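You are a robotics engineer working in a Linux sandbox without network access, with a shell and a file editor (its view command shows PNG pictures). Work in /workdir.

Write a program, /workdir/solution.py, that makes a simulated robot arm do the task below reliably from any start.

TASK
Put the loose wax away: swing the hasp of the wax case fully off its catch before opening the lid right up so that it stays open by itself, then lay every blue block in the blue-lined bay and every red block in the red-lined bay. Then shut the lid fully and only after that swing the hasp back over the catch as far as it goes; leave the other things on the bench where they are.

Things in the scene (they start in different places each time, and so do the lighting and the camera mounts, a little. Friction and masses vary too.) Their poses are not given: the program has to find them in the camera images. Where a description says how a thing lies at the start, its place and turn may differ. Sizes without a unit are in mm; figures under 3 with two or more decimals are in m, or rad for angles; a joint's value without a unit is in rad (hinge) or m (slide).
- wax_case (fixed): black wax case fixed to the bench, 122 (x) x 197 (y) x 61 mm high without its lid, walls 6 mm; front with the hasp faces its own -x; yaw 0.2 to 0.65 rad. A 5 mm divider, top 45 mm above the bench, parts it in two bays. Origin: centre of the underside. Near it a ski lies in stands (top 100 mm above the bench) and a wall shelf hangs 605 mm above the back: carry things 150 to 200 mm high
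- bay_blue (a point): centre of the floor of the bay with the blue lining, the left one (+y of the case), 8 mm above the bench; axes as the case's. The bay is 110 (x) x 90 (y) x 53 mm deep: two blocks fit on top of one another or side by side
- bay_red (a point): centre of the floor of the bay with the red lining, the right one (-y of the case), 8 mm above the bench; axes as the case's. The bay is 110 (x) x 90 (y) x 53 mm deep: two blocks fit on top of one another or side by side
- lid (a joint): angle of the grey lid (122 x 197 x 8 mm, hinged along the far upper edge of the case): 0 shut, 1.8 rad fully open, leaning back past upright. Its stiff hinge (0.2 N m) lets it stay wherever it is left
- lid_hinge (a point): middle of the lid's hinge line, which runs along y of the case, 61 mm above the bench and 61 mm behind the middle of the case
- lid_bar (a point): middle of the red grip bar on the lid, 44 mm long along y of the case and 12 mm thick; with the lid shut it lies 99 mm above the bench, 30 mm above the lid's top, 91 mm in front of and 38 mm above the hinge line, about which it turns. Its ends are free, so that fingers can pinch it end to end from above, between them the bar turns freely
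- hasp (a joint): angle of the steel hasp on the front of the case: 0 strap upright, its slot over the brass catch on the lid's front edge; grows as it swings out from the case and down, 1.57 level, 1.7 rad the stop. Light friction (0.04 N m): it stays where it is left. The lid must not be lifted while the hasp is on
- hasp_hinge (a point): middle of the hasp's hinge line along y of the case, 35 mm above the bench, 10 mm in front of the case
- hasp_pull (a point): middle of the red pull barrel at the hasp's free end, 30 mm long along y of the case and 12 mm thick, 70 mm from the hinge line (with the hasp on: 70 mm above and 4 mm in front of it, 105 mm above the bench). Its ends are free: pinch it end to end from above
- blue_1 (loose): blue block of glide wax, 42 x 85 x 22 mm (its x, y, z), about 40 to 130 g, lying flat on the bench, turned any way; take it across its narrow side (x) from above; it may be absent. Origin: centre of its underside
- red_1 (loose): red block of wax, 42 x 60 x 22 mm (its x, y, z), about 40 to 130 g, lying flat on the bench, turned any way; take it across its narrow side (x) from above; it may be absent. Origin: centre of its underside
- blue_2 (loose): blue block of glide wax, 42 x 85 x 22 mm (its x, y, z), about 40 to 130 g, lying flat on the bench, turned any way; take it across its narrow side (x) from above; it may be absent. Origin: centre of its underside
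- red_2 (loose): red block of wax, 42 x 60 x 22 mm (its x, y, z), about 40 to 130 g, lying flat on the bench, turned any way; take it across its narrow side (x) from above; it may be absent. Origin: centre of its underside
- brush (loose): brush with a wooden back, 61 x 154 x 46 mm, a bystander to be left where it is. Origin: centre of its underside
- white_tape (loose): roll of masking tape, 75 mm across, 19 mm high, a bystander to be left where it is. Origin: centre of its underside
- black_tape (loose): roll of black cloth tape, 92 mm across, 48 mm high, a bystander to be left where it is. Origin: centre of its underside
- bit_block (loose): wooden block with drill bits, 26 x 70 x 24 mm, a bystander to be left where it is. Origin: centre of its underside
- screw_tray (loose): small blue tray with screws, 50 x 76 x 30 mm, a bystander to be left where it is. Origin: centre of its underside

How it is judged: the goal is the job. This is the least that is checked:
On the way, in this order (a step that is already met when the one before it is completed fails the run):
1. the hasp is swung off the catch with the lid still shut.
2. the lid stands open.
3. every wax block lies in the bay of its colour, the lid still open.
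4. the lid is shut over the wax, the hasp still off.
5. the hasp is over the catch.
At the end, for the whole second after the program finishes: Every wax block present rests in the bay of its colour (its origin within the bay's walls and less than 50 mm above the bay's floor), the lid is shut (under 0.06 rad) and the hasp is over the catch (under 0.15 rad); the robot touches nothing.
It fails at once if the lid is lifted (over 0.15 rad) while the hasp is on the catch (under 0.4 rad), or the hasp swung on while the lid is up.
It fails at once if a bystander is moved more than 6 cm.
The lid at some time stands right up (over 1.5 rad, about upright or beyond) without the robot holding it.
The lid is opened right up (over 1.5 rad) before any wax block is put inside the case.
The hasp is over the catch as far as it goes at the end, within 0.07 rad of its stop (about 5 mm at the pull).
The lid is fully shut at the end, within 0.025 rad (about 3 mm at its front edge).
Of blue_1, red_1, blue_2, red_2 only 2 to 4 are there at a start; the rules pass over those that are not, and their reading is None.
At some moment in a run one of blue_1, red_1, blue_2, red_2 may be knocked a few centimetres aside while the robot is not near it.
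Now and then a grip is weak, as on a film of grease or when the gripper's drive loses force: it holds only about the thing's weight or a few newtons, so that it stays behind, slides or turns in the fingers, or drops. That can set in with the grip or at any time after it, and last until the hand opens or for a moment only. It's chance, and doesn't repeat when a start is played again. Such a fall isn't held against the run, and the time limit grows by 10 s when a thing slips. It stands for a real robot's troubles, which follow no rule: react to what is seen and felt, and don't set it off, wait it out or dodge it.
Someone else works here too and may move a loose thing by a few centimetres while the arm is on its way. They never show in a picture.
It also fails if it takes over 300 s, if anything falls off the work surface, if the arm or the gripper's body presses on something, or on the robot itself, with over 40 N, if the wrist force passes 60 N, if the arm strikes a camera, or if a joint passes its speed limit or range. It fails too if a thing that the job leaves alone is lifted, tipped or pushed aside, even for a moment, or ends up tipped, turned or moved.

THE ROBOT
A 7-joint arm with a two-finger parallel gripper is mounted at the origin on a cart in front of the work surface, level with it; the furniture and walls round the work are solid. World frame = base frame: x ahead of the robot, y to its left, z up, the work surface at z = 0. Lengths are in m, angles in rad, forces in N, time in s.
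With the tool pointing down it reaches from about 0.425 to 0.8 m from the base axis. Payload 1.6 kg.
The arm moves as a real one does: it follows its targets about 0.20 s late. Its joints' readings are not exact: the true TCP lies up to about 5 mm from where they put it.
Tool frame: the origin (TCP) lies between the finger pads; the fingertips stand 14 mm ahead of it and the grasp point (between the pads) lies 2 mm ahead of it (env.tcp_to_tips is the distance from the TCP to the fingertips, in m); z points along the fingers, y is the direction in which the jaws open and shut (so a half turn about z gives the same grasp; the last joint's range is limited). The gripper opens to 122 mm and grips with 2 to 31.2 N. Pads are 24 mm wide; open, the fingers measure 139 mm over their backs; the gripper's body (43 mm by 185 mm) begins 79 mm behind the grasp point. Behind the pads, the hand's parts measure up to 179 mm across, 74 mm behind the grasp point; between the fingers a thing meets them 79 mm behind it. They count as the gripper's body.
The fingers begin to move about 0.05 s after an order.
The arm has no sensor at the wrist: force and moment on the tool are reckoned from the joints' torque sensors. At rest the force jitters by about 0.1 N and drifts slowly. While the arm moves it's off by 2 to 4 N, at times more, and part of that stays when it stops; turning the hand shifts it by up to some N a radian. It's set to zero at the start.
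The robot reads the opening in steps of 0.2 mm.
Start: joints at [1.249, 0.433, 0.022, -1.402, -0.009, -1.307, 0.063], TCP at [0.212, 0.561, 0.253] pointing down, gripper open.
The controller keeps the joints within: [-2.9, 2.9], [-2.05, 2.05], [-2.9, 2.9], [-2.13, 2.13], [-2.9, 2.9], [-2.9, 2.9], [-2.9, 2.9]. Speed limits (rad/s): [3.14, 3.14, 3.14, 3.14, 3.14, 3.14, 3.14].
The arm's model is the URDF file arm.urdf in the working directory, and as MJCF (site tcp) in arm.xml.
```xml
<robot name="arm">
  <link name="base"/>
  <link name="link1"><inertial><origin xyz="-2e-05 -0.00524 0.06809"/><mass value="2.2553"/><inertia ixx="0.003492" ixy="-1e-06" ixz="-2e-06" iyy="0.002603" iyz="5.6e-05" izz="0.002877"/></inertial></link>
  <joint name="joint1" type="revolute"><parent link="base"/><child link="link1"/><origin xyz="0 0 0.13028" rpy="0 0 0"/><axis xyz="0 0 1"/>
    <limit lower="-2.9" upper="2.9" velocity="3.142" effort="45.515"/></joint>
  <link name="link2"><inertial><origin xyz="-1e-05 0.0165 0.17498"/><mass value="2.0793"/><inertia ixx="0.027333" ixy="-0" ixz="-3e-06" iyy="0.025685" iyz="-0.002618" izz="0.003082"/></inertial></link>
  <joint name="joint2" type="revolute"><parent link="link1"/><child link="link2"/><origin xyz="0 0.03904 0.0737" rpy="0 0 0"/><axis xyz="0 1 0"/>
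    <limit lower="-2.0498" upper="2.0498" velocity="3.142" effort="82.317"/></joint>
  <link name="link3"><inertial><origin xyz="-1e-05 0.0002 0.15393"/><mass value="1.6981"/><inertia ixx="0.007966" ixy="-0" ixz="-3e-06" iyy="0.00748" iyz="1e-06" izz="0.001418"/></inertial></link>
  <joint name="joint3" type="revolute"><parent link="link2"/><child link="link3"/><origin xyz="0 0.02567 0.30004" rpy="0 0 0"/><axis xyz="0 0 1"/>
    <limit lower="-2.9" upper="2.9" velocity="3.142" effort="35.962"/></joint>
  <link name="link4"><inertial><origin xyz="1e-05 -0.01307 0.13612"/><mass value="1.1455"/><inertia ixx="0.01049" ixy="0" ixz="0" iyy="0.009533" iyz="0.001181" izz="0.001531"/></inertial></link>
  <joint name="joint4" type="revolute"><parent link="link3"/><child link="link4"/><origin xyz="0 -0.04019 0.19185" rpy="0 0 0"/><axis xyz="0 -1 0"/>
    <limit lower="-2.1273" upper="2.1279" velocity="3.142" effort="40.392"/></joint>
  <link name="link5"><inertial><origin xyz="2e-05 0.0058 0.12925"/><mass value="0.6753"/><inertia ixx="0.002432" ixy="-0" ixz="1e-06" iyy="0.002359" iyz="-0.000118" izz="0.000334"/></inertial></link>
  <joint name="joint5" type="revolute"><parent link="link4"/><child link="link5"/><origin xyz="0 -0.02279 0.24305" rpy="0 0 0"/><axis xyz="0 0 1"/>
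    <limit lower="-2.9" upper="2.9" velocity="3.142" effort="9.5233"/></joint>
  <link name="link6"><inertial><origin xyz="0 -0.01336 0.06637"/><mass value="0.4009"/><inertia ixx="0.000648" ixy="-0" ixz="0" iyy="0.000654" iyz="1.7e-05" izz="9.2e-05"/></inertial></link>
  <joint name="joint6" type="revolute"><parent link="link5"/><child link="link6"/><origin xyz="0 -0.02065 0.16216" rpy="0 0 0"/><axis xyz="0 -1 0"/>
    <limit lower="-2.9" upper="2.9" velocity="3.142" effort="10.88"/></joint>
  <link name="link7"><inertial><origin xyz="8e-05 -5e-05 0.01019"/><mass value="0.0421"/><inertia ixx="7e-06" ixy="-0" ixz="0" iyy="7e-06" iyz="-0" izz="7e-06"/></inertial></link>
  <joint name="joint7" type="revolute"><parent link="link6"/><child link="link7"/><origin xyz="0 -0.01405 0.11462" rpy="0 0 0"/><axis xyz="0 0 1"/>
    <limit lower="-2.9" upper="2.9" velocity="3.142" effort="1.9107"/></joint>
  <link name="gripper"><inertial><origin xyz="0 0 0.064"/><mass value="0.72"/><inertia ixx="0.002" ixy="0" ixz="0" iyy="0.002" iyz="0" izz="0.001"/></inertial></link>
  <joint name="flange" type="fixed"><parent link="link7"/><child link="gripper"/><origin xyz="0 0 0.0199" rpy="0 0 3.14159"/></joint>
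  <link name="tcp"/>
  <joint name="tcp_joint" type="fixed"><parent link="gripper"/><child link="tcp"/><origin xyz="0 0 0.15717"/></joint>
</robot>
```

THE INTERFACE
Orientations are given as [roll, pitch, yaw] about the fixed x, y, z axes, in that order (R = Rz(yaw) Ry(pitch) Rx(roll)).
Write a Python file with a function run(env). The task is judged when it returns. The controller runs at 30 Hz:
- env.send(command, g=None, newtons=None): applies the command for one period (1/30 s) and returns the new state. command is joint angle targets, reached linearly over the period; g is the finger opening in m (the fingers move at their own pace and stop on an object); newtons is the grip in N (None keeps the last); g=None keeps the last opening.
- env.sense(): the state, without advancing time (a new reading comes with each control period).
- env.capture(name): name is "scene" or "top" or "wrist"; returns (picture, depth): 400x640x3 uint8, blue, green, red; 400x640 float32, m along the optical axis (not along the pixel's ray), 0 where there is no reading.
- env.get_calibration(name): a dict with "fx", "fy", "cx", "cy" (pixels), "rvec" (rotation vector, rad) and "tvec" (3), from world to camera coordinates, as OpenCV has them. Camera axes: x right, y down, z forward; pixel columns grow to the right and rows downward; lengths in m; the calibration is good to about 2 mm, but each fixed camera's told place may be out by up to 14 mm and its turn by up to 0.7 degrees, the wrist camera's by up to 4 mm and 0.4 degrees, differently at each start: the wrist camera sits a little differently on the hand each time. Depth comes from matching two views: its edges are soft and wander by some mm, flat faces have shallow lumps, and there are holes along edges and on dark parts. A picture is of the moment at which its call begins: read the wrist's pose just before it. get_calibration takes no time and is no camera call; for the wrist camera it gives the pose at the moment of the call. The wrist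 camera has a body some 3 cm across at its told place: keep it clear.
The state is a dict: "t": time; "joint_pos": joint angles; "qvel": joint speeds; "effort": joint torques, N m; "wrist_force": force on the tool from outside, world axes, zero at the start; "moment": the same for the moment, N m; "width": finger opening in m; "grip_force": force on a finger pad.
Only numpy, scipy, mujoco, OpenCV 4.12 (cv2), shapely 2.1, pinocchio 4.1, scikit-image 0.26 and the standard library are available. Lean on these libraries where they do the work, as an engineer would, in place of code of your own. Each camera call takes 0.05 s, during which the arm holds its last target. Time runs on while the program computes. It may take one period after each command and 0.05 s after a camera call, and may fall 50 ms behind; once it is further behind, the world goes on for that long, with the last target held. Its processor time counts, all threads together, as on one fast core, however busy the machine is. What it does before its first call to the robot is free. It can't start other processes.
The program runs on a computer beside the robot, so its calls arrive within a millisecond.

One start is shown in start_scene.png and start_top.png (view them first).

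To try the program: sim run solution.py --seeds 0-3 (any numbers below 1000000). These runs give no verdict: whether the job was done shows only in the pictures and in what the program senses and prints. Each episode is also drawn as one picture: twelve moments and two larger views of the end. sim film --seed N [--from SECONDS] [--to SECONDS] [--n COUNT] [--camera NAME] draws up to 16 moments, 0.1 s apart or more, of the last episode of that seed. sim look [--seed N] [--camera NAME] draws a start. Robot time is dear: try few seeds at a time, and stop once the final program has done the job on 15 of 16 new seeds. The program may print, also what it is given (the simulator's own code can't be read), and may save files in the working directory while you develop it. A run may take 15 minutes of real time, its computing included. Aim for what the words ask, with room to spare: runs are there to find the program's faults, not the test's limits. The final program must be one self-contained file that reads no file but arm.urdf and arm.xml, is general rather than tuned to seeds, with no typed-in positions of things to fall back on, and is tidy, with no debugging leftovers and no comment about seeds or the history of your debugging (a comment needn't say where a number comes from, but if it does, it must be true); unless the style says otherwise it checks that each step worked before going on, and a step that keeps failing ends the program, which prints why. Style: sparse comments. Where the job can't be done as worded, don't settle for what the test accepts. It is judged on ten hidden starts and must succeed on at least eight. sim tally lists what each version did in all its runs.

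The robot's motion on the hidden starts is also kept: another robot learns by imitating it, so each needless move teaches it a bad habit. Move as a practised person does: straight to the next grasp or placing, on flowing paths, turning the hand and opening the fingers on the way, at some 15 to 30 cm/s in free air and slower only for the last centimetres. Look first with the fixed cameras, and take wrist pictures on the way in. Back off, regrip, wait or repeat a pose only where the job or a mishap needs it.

View /workdir/start_scene.png

View /workdir/start_top.png

```bash
cd /workdir; ls -la; cat arm.xml; sim --help; nproc
```

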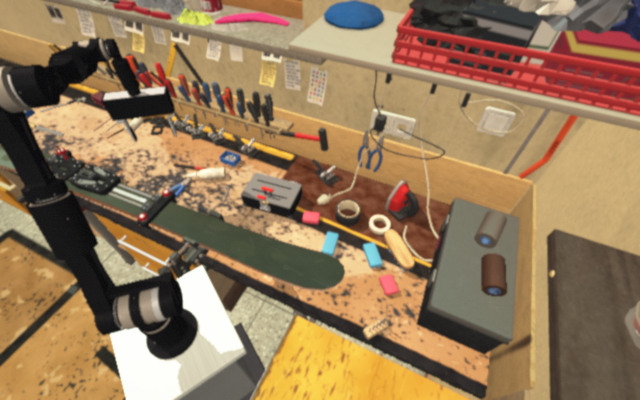

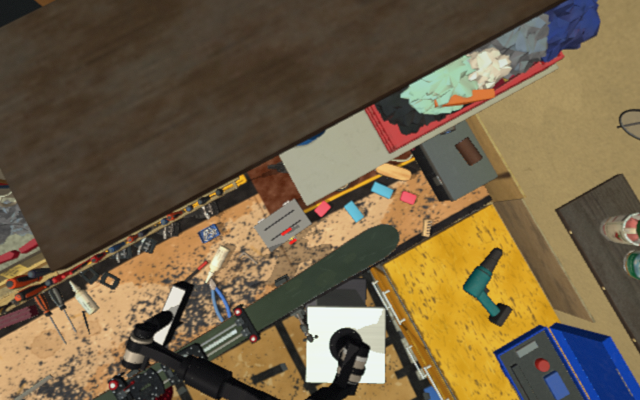

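```text
total 772
drwxr-xr-x  3 agent agent   4096 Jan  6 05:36 .
drwxr-xr-x 23 root  root    4096 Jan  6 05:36 ..
-rw-r--r--  1 agent agent   3451 Jan  1  1970 arm.urdf
-rw-r--r--  1 agent agent   2393 Jan  1  1970 arm.xml
drwxr-xr-x  2 agent agent   4096 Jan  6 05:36 pics
-rw-r--r--  1 agent agent 387502 Jan  1  1970 start_scene.png
-rw-r--r--  1 agent agent 380607 Jan  1  1970 start_top.png
<mujoco model="arm">
  <compiler angle="radian" eulerseq="XYZ"/>
  <worldbody>
    <body name="link1" pos="0 0 0.13028" euler="0 0 0">
      <joint name="joint1" axis="0 0 1" range="-2.9 2.9" armature="0.234"/>
      <inertial pos="-2e-05 -0.00524 0.06809" mass="2.2553" fullinertia="0.003492 0.002603 0.002877 -1e-06 -2e-06 5.6e-05"/>
      <body name="link2" pos="0 0.03904 0.0737" euler="0 0 0">
        <joint name="joint2" axis="0 1 0" range="-2.0498 2.0498" armature="0.406"/>
        <inertial pos="-1e-05 0.0165 0.17498" mass="2.0793" fullinertia="0.027333 0.025685 0.003082 -0 -3e-06 -0.002618"/>
        <body name="link3" pos="0 0.02567 0.30004" euler="0 0 0">
          <joint name="joint3" axis="0 0 1" range="-2.9 2.9" armature="0.0949"/>
          <inertial pos="-1e-05 0.0002 0.15393" mass="1.6981" fullinertia="0.007966 0.00748 0.001418 -0 -3e-06 1e-06"/>
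          <body name="link4" pos="0 -0.04019 0.19185" euler="0 0 0">
            <joint name="joint4" axis="0 -1 0" range="-2.1273 2.1279" armature="0.101"/>
            <inertial pos="1e-05 -0.01307 0.13612" mass="1.1455" fullinertia="0.01049 0.009533 0.001531 0 0 0.001181"/>
            <body name="link5" pos="0 -0.02279 0.24305" euler="0 0 0">
              <joint name="joint5" axis="0 0 1" range="-2.9 2.9" armature="0.0191"/>
              <inertial pos="2e-05 0.0058 0.12925" mass="0.6753" fullinertia="0.002432 0.002359 0.000334 -0 1e-06 -0.000118"/>
              <body name="link6" pos="0 -0.02065 0.16216" euler="0 0 0">
                <joint name="joint6" axis="0 -1 0" range="-2.9 2.9" armature="0.0193"/>
                <inertial pos="0 -0.01336 0.06637" mass="0.4009" fullinertia="0.000648 0.000654 9.2e-05 -0 0 1.7e-05"/>
                <body name="link7" pos="0 -0.01405 0.11462" euler="0 0 0">
                  <joint name="joint7" axis="0 0 1" range="-2.9 2.9" armature="0.00217"/>
                  <inertial pos="8e-05 -5e-05 0.01019" mass="0.0421" fullinertia="7e-06 7e-06 7e-06 -0 0 -0"/>
                  <body name="gripper" pos="0 0 0.0199" euler="0 0 3.14159">
                    <inertial pos="0 0 0.064" mass="0.72" diaginertia="0.002 0.002 0.001"/>
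                    <site name="tcp" pos="0 0 0.15717"/>
                  </body>
                </body>
              </body>
            </body>
          </body>
        </body>
      </body>
    </body>
  </worldbody>
</mujoco>usage: sim [-h] {run,look,film,tally} ...

positional arguments:
  {run,look,film,tally}

options:
  -h, --help            show this help message and exit
4
```

```bash
cd /workdir; for c in run look film tally; do sim $c --help; done; ls pics; which python python3; python3 -c "import mujoco,cv2,matplotlib"
```

```bash
cd /workdir; mkdir -p d; cat > grab.py <<'E'
import numpy as np, pickle, time, os
def run(env):
    o={}
    print([a for a in dir(env) if not a.startswith('_')], env.tcp_to_tips)
    print(env.sense())
    for n in ['scene','top','wrist']:
        o[n]=(*env.capture(n), env.get_calibration(n))
        o[n+'2']=(*env.capture(n), env.get_calibration(n))
        print(n,o[n][2])
    o['s']=env.sense()
    k=int(abs(o['scene'][2]['tvec'][0])*1e7)
    print('key',k)
    pickle.dump(o,open(f'd/start_{k}.pkl','wb'))
E
time sim run grab.py --seeds 0-7; ls d pics
```

```text
usage: sim run [-h] [--seeds SEEDS] [--film] program

positional arguments:
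  program

options:
  -h, --help     show this help message and exit
  --seeds SEEDS
  --film
usage: sim look [-h] [--seed SEED] [--camera CAMERA]

options:
  -h, --help       show this help message and exit
  --seed SEED
  --camera CAMERA
usage: sim film [-h] [--seed SEED] [--from START] [--to STOP] [--n N]
                [--camera CAMERA]

options:
  -h, --help       show this help message and exit
  --seed SEED
  --from START
  --to STOP
  --n N
  --camera CAMERA
usage: sim tally [-h] [program]

positional arguments:
  program

options:
  -h, --help  show this help message and exit
/bin/python
/bin/python3
Traceback (most recent call last):
  File "<string>", line 1, in <module>
    import mujoco,cv2,matplotlib
ModuleNotFoundError: No module named 'matplotlib'
```

```text
seed 0: ran (1.6 s)
  peaks (forces smoothed over 0.04 s; joint_speed as a share of its limit): {'wrist_N': 0.05, 'joint_speed': 0.0}
  printed:
    ['PlanningError', 'capture', 'get_calibration', 'send', 'sense', 'tcp_to_tips'] 0.014
    {'t': 0.0, 'joint_pos': array([ 1.24782281,  0.43311865,  0.02577875, -1.40206176, -0.00603701,
           -1.3061646 ,  0.0643613 ]), 'qvel': array([-0.00510823, -0.0034656 , -0.00478287,  0.00085467, -0.00116563,
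            0.00577333,  0.00085435]), 'effort': array([-1.69198616e-01, -2.59929153e+01, -1.04817144e+00,  1.07291757e+01,
           -3.94764222e-01, -2.70297662e-01,  3.51729427e-03]), 'wrist_force': array([0., 0., 0.]), 'moment': array([-0.00226031, -0.00146205, -0.00339986]), 'grip_force': 0.0, 'width': 0.121923}
    scene {'fx': 307.1117788336322, 'fy': 307.1117788336322, 'cx': 316.6932897237595, 'cy': 196.9581711508089, 'rvec': array([ 2.31981485, -0.72336228,  0.23630602]), 'tvec': array([-0.38569256,  0.36902254,  0.89376852])}
    top {'fx': 348.61190014938813, 'fy': 348.61190014938813, 'cx': 318.1280415475443, 'cy': 199.24569376675842, 'rvec': array([ 2.19220913, -2.19874769,  0.05805634]), 'tvec': array([0.14730406, 0.58179527, 1.40602432])}
    wrist {'fx': 448.8139506878023, 'fy': 448.8139506878023, 'cx': 320.3167206194957, 'cy': 198.904393598497, 'rvec': array([-2.79984846,  0.51089375,  0.08528394]), 'tvec': array([0.02891656, 0.53482463, 0.57407492])}
    key 3856925
seed 1: ran (1.6 s)
  peaks (forces smoothed over 0.04 s; joint_speed as a share of its limit): {'wrist_N': 0.05, 'joint_speed': 0.0}
  printed:
    ['PlanningError', 'capture', 'get_calibration', 'send', 'sense', 'tcp_to_tips'] 0.014
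    {'t': 0.0, 'joint_pos': array([ 1.24783164,  0.43312673,  0.02576644, -1.40207055, -0.00603451,
           -1.30614125,  0.06434385]), 'qvel': array([-0.00457236, -0.00210468,  0.00220859,  0.00402485, -0.00070564,
            0.00299175,  0.00190421]), 'effort': array([-1.68683749e-01, -2.59890842e+01, -1.04632969e+00,  1.07337362e+01,
           -3.91351528e-01, -2.68826251e-01,  3.45730956e-03]), 'wrist_force': array([0., 0., 0.]), 'moment': array([ 0.00335501, -0.00767612,  0.00227106]), 'grip_force': 0.0, 'width': 0.121923}
    scene {'fx': 307.1117788336322, 'fy': 307.1117788336322, 'cx': 316.6932897237595, 'cy': 196.9581711508089, 'rvec': array([ 2.32023961, -0.70299774,  0.26636596]), 'tvec': array([-0.41171657,  0.38632197,  0.86189678])}
    top {'fx': 348.61190014938813, 'fy': 348.61190014938813, 'cx': 318.1280415475443, 'cy': 199.24569376675842, 'rvec': array([ 2.18627167, -2.22825178,  0.03248998]), 'tvec': array([0.14799421, 0.53611246, 1.40869636])}
    wrist {'fx': 448.8139506878023, 'fy': 448.8139506878023, 'cx': 320.3167206194957, 'cy': 198.904393598497, 'rvec': array([-2.79984846,  0.51089375,  0.08528394]), 'tvec': array([0.02891328, 0.53482395, 0.5740762 ])}
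    key 4117165
seed 2: ran (1.6 s)
  peaks (forces smoothed over 0.04 s; joint_speed as a share of its limit): {'wrist_N': 0.05, 'joint_speed': 0.0}
  printed:
    ['PlanningError', 'capture', 'get_calibration', 'send', 'sense', 'tcp_to_tips'] 0.014
    {'t': 0.0, 'joint_pos': array([ 1.24784351,  0.43312704,  0.02577212, -1.40206258, -0.00604411,
           -1.30613417,  0.06434973]), 'qvel': array([ 0.00084065, -0.00064258,  0.00044811, -0.00181688, -0.00115801,
            0.00112194,  0.00077145]), 'effort': array([-1.69267731e-01, -2.59926007e+01, -1.05205557e+00,  1.07291339e+01,
           -3.93714652e-01, -2.70037651e-01, -6.26644968e-04]), 'wrist_force': array([0., 0., 0.]), 'moment': array([ 0.00084495,  0.00440815, -0.00240085]), 'grip_force': 0.0, 'width': 0.121923}
    scene {'fx': 307.1117788336322, 'fy': 307.1117788336322, 'cx': 316.6932897237595, 'cy': 196.9581711508089, 'rvec': array([ 2.33257401, -0.69322103,  0.26209344]), 'tvec': array([-0.39646896,  0.35826259,  0.88942245])}
    top {'fx': 348.61190014938813, 'fy': 348.61190014938813, 'cx': 318.1280415475443, 'cy': 199.24569376675842, 'rvec': array([ 2.15730445, -2.22494074,  0.05263125]), 'tvec': array([0.15248102, 0.56497784, 1.4320181 ])}
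    wrist {'fx': 448.8139506878023, 'fy': 448.8139506878023, 'cx': 320.3167206194957, 'cy': 198.904393598497, 'rvec': array([-2.79984846,  0.51089375,  0.08528394]), 'tvec': array([0.02890719, 0.53482291, 0.57407871])}
    key 3964689
seed 3: ran (1.6 s)
  peaks (forces smoothed over 0.04 s; joint_speed as a share of its limit): {'wrist_N': 0.05, 'joint_speed': 0.0}
  printed:
    ['PlanningError', 'capture', 'get_calibration', 'send', 'sense', 'tcp_to_tips'] 0.014
    {'t': 0.0, 'joint_pos': array([ 1.24783495,  0.43312545,  0.0257633 , -1.40206359, -0.00602263,
           -1.3061459 ,  0.06435252]), 'qvel': array([-1.07217952e-03,  8.06562832e-05, -2.47114156e-03, -9.63665169e-04,
           -2.93340030e-03, -2.01952759e-03,  2.93568132e-04]), 'effort': array([-1.65378167e-01, -2.59909647e+01, -1.05005539e+00,  1.07256352e+01,
           -3.93814253e-01, -2.67813985e-01,  4.25687630e-03]), 'wrist_force': array([0., 0., 0.]), 'moment': array([-0.00223291, -0.00310415, -0.00474678]), 'grip_force': 0.0, 'width': 0.121923}
    scene {'fx': 307.1117788336322, 'fy': 307.1117788336322, 'cx': 316.6932897237595, 'cy': 196.9581711508089, 'rvec': array([ 2.34642285, -0.63667428,  0.2711738 ]), 'tvec': array([-0.40680736,  0.36014248,  0.88386389])}
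    top {'fx': 348.61190014938813, 'fy': 348.61190014938813, 'cx': 318.1280415475443, 'cy': 199.24569376675842, 'rvec': array([ 2.19063222, -2.21747283,  0.04193058]), 'tvec': array([0.13171435, 0.55652493, 1.43548459])}
    wrist {'fx': 448.8139506878023, 'fy': 448.8139506878023, 'cx': 320.3167206194957, 'cy': 198.904393598497, 'rvec': array([-2.79984846,  0.51089375,  0.08528394]), 'tvec': array([0.02891374, 0.53482334, 0.57407533])}
    key 4068073
seed 4: ran (1.6 s)
  peaks (forces smoothed over 0.04 s; joint_speed as a share of its limit): {'wrist_N': 0.05, 'joint_speed': 0.0}
  printed:
    ['PlanningError', 'capture', 'get_calibration', 'send', 'sense', 'tcp_to_tips'] 0.014
    {'t': 0.0, 'joint_pos': array([ 1.24783371,  0.4331271 ,  0.02576962, -1.40205651, -0.00603267,
           -1.30614651,  0.06433337]), 'qvel': array([-0.00250322, -0.00357524, -0.00343032,  0.00171892, -0.00152794,
           -0.0005239 ,  0.00028407]), 'effort': array([-1.67892874e-01, -2.59957012e+01, -1.05145540e+00,  1.07298365e+01,
           -3.95557068e-01, -2.64994087e-01, -1.55472821e-03]), 'wrist_force': array([0., 0., 0.]), 'moment': array([ 0.00881675, -0.00633255,  0.00946818]), 'grip_force': 0.0, 'width': 0.121923}
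    scene {'fx': 307.1117788336322, 'fy': 307.1117788336322, 'cx': 316.6932897237595, 'cy': 196.9581711508089, 'rvec': array([ 2.3577411 , -0.70795091,  0.25637602]), 'tvec': array([-0.40114367,  0.37105639,  0.89748462])}
    top {'fx': 348.61190014938813, 'fy': 348.61190014938813, 'cx': 318.1280415475443, 'cy': 199.24569376675842, 'rvec': array([ 2.15474918, -2.23833808,  0.06666455]), 'tvec': array([0.14783389, 0.57288116, 1.38820825])}
    wrist {'fx': 448.8139506878023, 'fy': 448.8139506878023, 'cx': 320.3167206194957, 'cy': 198.904393598497, 'rvec': array([-2.79984846,  0.51089375,  0.08528394]), 'tvec': array([0.02891393, 0.53482442, 0.57407627])}
    key 4011436
seed 5: ran (1.6 s)
  peaks (forces smoothed over 0.04 s; joint_speed as a share of its limit): {'wrist_N': 0.05, 'joint_speed': 0.0}
  printed:
    ['PlanningError', 'capture', 'get_calibration', 'send', 'sense', 'tcp_to_tips'] 0.014
    {'t': 0.0, 'joint_pos': array([ 1.24783562,  0.43311775,  0.02576733, -1.40207705, -0.006031  ,
           -1.30615759,  0.06433069]), 'qvel': array([-0.00324111, -0.00519628, -0.00063362,  0.00079755, -0.00131812,
           -0.00441165, -0.00184058]), 'effort': array([-1.66294932e-01, -2.59966317e+01, -1.04794414e+00,  1.07238717e+01,
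           -3.96248399e-01, -2.70989098e-01,  5.08070783e-03]), 'wrist_force': array([0., 0., 0.]), 'moment': array([-0.00074512,  0.00199444,  0.00319711]), 'grip_force': 0.0, 'width': 0.121923}
    scene {'fx': 307.1117788336322, 'fy': 307.1117788336322, 'cx': 316.6932897237595, 'cy': 196.9581711508089, 'rvec': array([ 2.30748631, -0.72940552,  0.26947211]), 'tvec': array([-0.39752637,  0.40415947,  0.85506979])}
    top {'fx': 348.61190014938813, 'fy': 348.61190014938813, 'cx': 318.1280415475443, 'cy': 199.24569376675842, 'rvec': array([ 2.16373506, -2.21893624,  0.07158956]), 'tvec': array([0.14341282, 0.56437133, 1.41698086])}
    wrist {'fx': 448.8139506878023, 'fy': 448.8139506878023, 'cx': 320.3167206194957, 'cy': 198.904393598497, 'rvec': array([-2.79984846,  0.51089375,  0.08528394]), 'tvec': array([0.02890923, 0.53482313, 0.57407775])}
    key 3975263
seed 6: ran (1.6 s)
  peaks (forces smoothed over 0.04 s; joint_speed as a share of its limit): {'wrist_N': 0.05, 'joint_speed': 0.0}
  printed:
    ['PlanningError', 'capture', 'get_calibration', 'send', 'sense', 'tcp_to_tips'] 0.014
    {'t': 0.0, 'joint_pos': array([ 1.24782202,  0.4331163 ,  0.02576701, -1.40206737, -0.00604705,
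           -1.3061357 ,  0.06434596]), 'qvel': array([-0.00120213, -0.00386212, -0.00291737,  0.00198998, -0.00218755,
           -0.00074778,  0.0006311 ]), 'effort': array([-1.64643916e-01, -2.59892827e+01, -1.04800794e+00,  1.07298630e+01,
           -3.97941264e-01, -2.68073880e-01,  7.82510975e-04]), 'wrist_force': array([0., 0., 0.]), 'moment': array([0.00387887, 0.00141156, 0.00179905]), 'grip_force': 0.0, 'width': 0.121923}
    scene {'fx': 307.1117788336322, 'fy': 307.1117788336322, 'cx': 316.6932897237595, 'cy': 196.9581711508089, 'rvec': array([ 2.33129643, -0.71494348,  0.25438342]), 'tvec': array([-0.39777483,  0.40426601,  0.88334988])}
    top {'fx': 348.61190014938813, 'fy': 348.61190014938813, 'cx': 318.1280415475443, 'cy': 199.24569376675842, 'rvec': array([ 2.22534458, -2.16594119,  0.05608059]), 'tvec': array([0.10375605, 0.55949205, 1.42905381])}
    wrist {'fx': 448.8139506878023, 'fy': 448.8139506878023, 'cx': 320.3167206194957, 'cy': 198.904393598497, 'rvec': array([-2.79984846,  0.51089375,  0.08528394]), 'tvec': array([0.02891367, 0.53482365, 0.57407567])}
    key 3977748
seed 7: ran (1.6 s)
  peaks (forces smoothed over 0.04 s; joint_speed as a share of its limit): {'wrist_N': 0.05, 'joint_speed': 0.0}
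  printed:
    ['PlanningError', 'capture', 'get_calibration', 'send', 'sense', 'tcp_to_tips'] 0.014
    {'t': 0.0, 'joint_pos': array([ 1.24782525,  0.43312741,  0.02576513, -1.40208044, -0.0060326 ,
           -1.30615474,  0.0643455 ]), 'qvel': array([-0.00127782, -0.00162626,  0.00125927, -0.00124549, -0.00158302,
            0.0016438 , -0.00108821]), 'effort': array([-1.61337581e-01, -2.59952572e+01, -1.05437965e+00,  1.07334083e+01,
           -3.95838752e-01, -2.74416484e-01,  3.79887193e-03]), 'wrist_force': array([0., 0., 0.]), 'moment': array([-0.00473484,  0.00317085,  0.00859003]), 'grip_force': 0.0, 'width': 0.121923}
    scene {'fx': 307.1117788336322, 'fy': 307.1117788336322, 'cx': 316.6932897237595, 'cy': 196.9581711508089, 'rvec': array([ 2.29072219, -0.75469629,  0.27573777]), 'tvec': array([-0.38839804,  0.39243298,  0.86398373])}
    top {'fx': 348.61190014938813, 'fy': 348.61190014938813, 'cx': 318.1280415475443, 'cy': 199.24569376675842, 'rvec': array([ 2.20000066, -2.22605752,  0.07558747]), 'tvec': array([0.11279107, 0.55520735, 1.40355726])}
    wrist {'fx': 448.8139506878023, 'fy': 448.8139506878023, 'cx': 320.3167206194957, 'cy': 198.904393598497, 'rvec': array([-2.79984846,  0.51089375,  0.08528394]), 'tvec': array([0.02891187, 0.53482287, 0.57407597])}
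    key 3883980
8 run
d:
start_3856925.pkl
start_3883980.pkl
start_3964689.pkl
start_3975263.pkl
start_3977748.pkl
start_4011436.pkl
start_4068073.pkl
start_4117165.pkl

pics:

real	0m17.093s
user	0m0.023s
sys	0m0.004s
```

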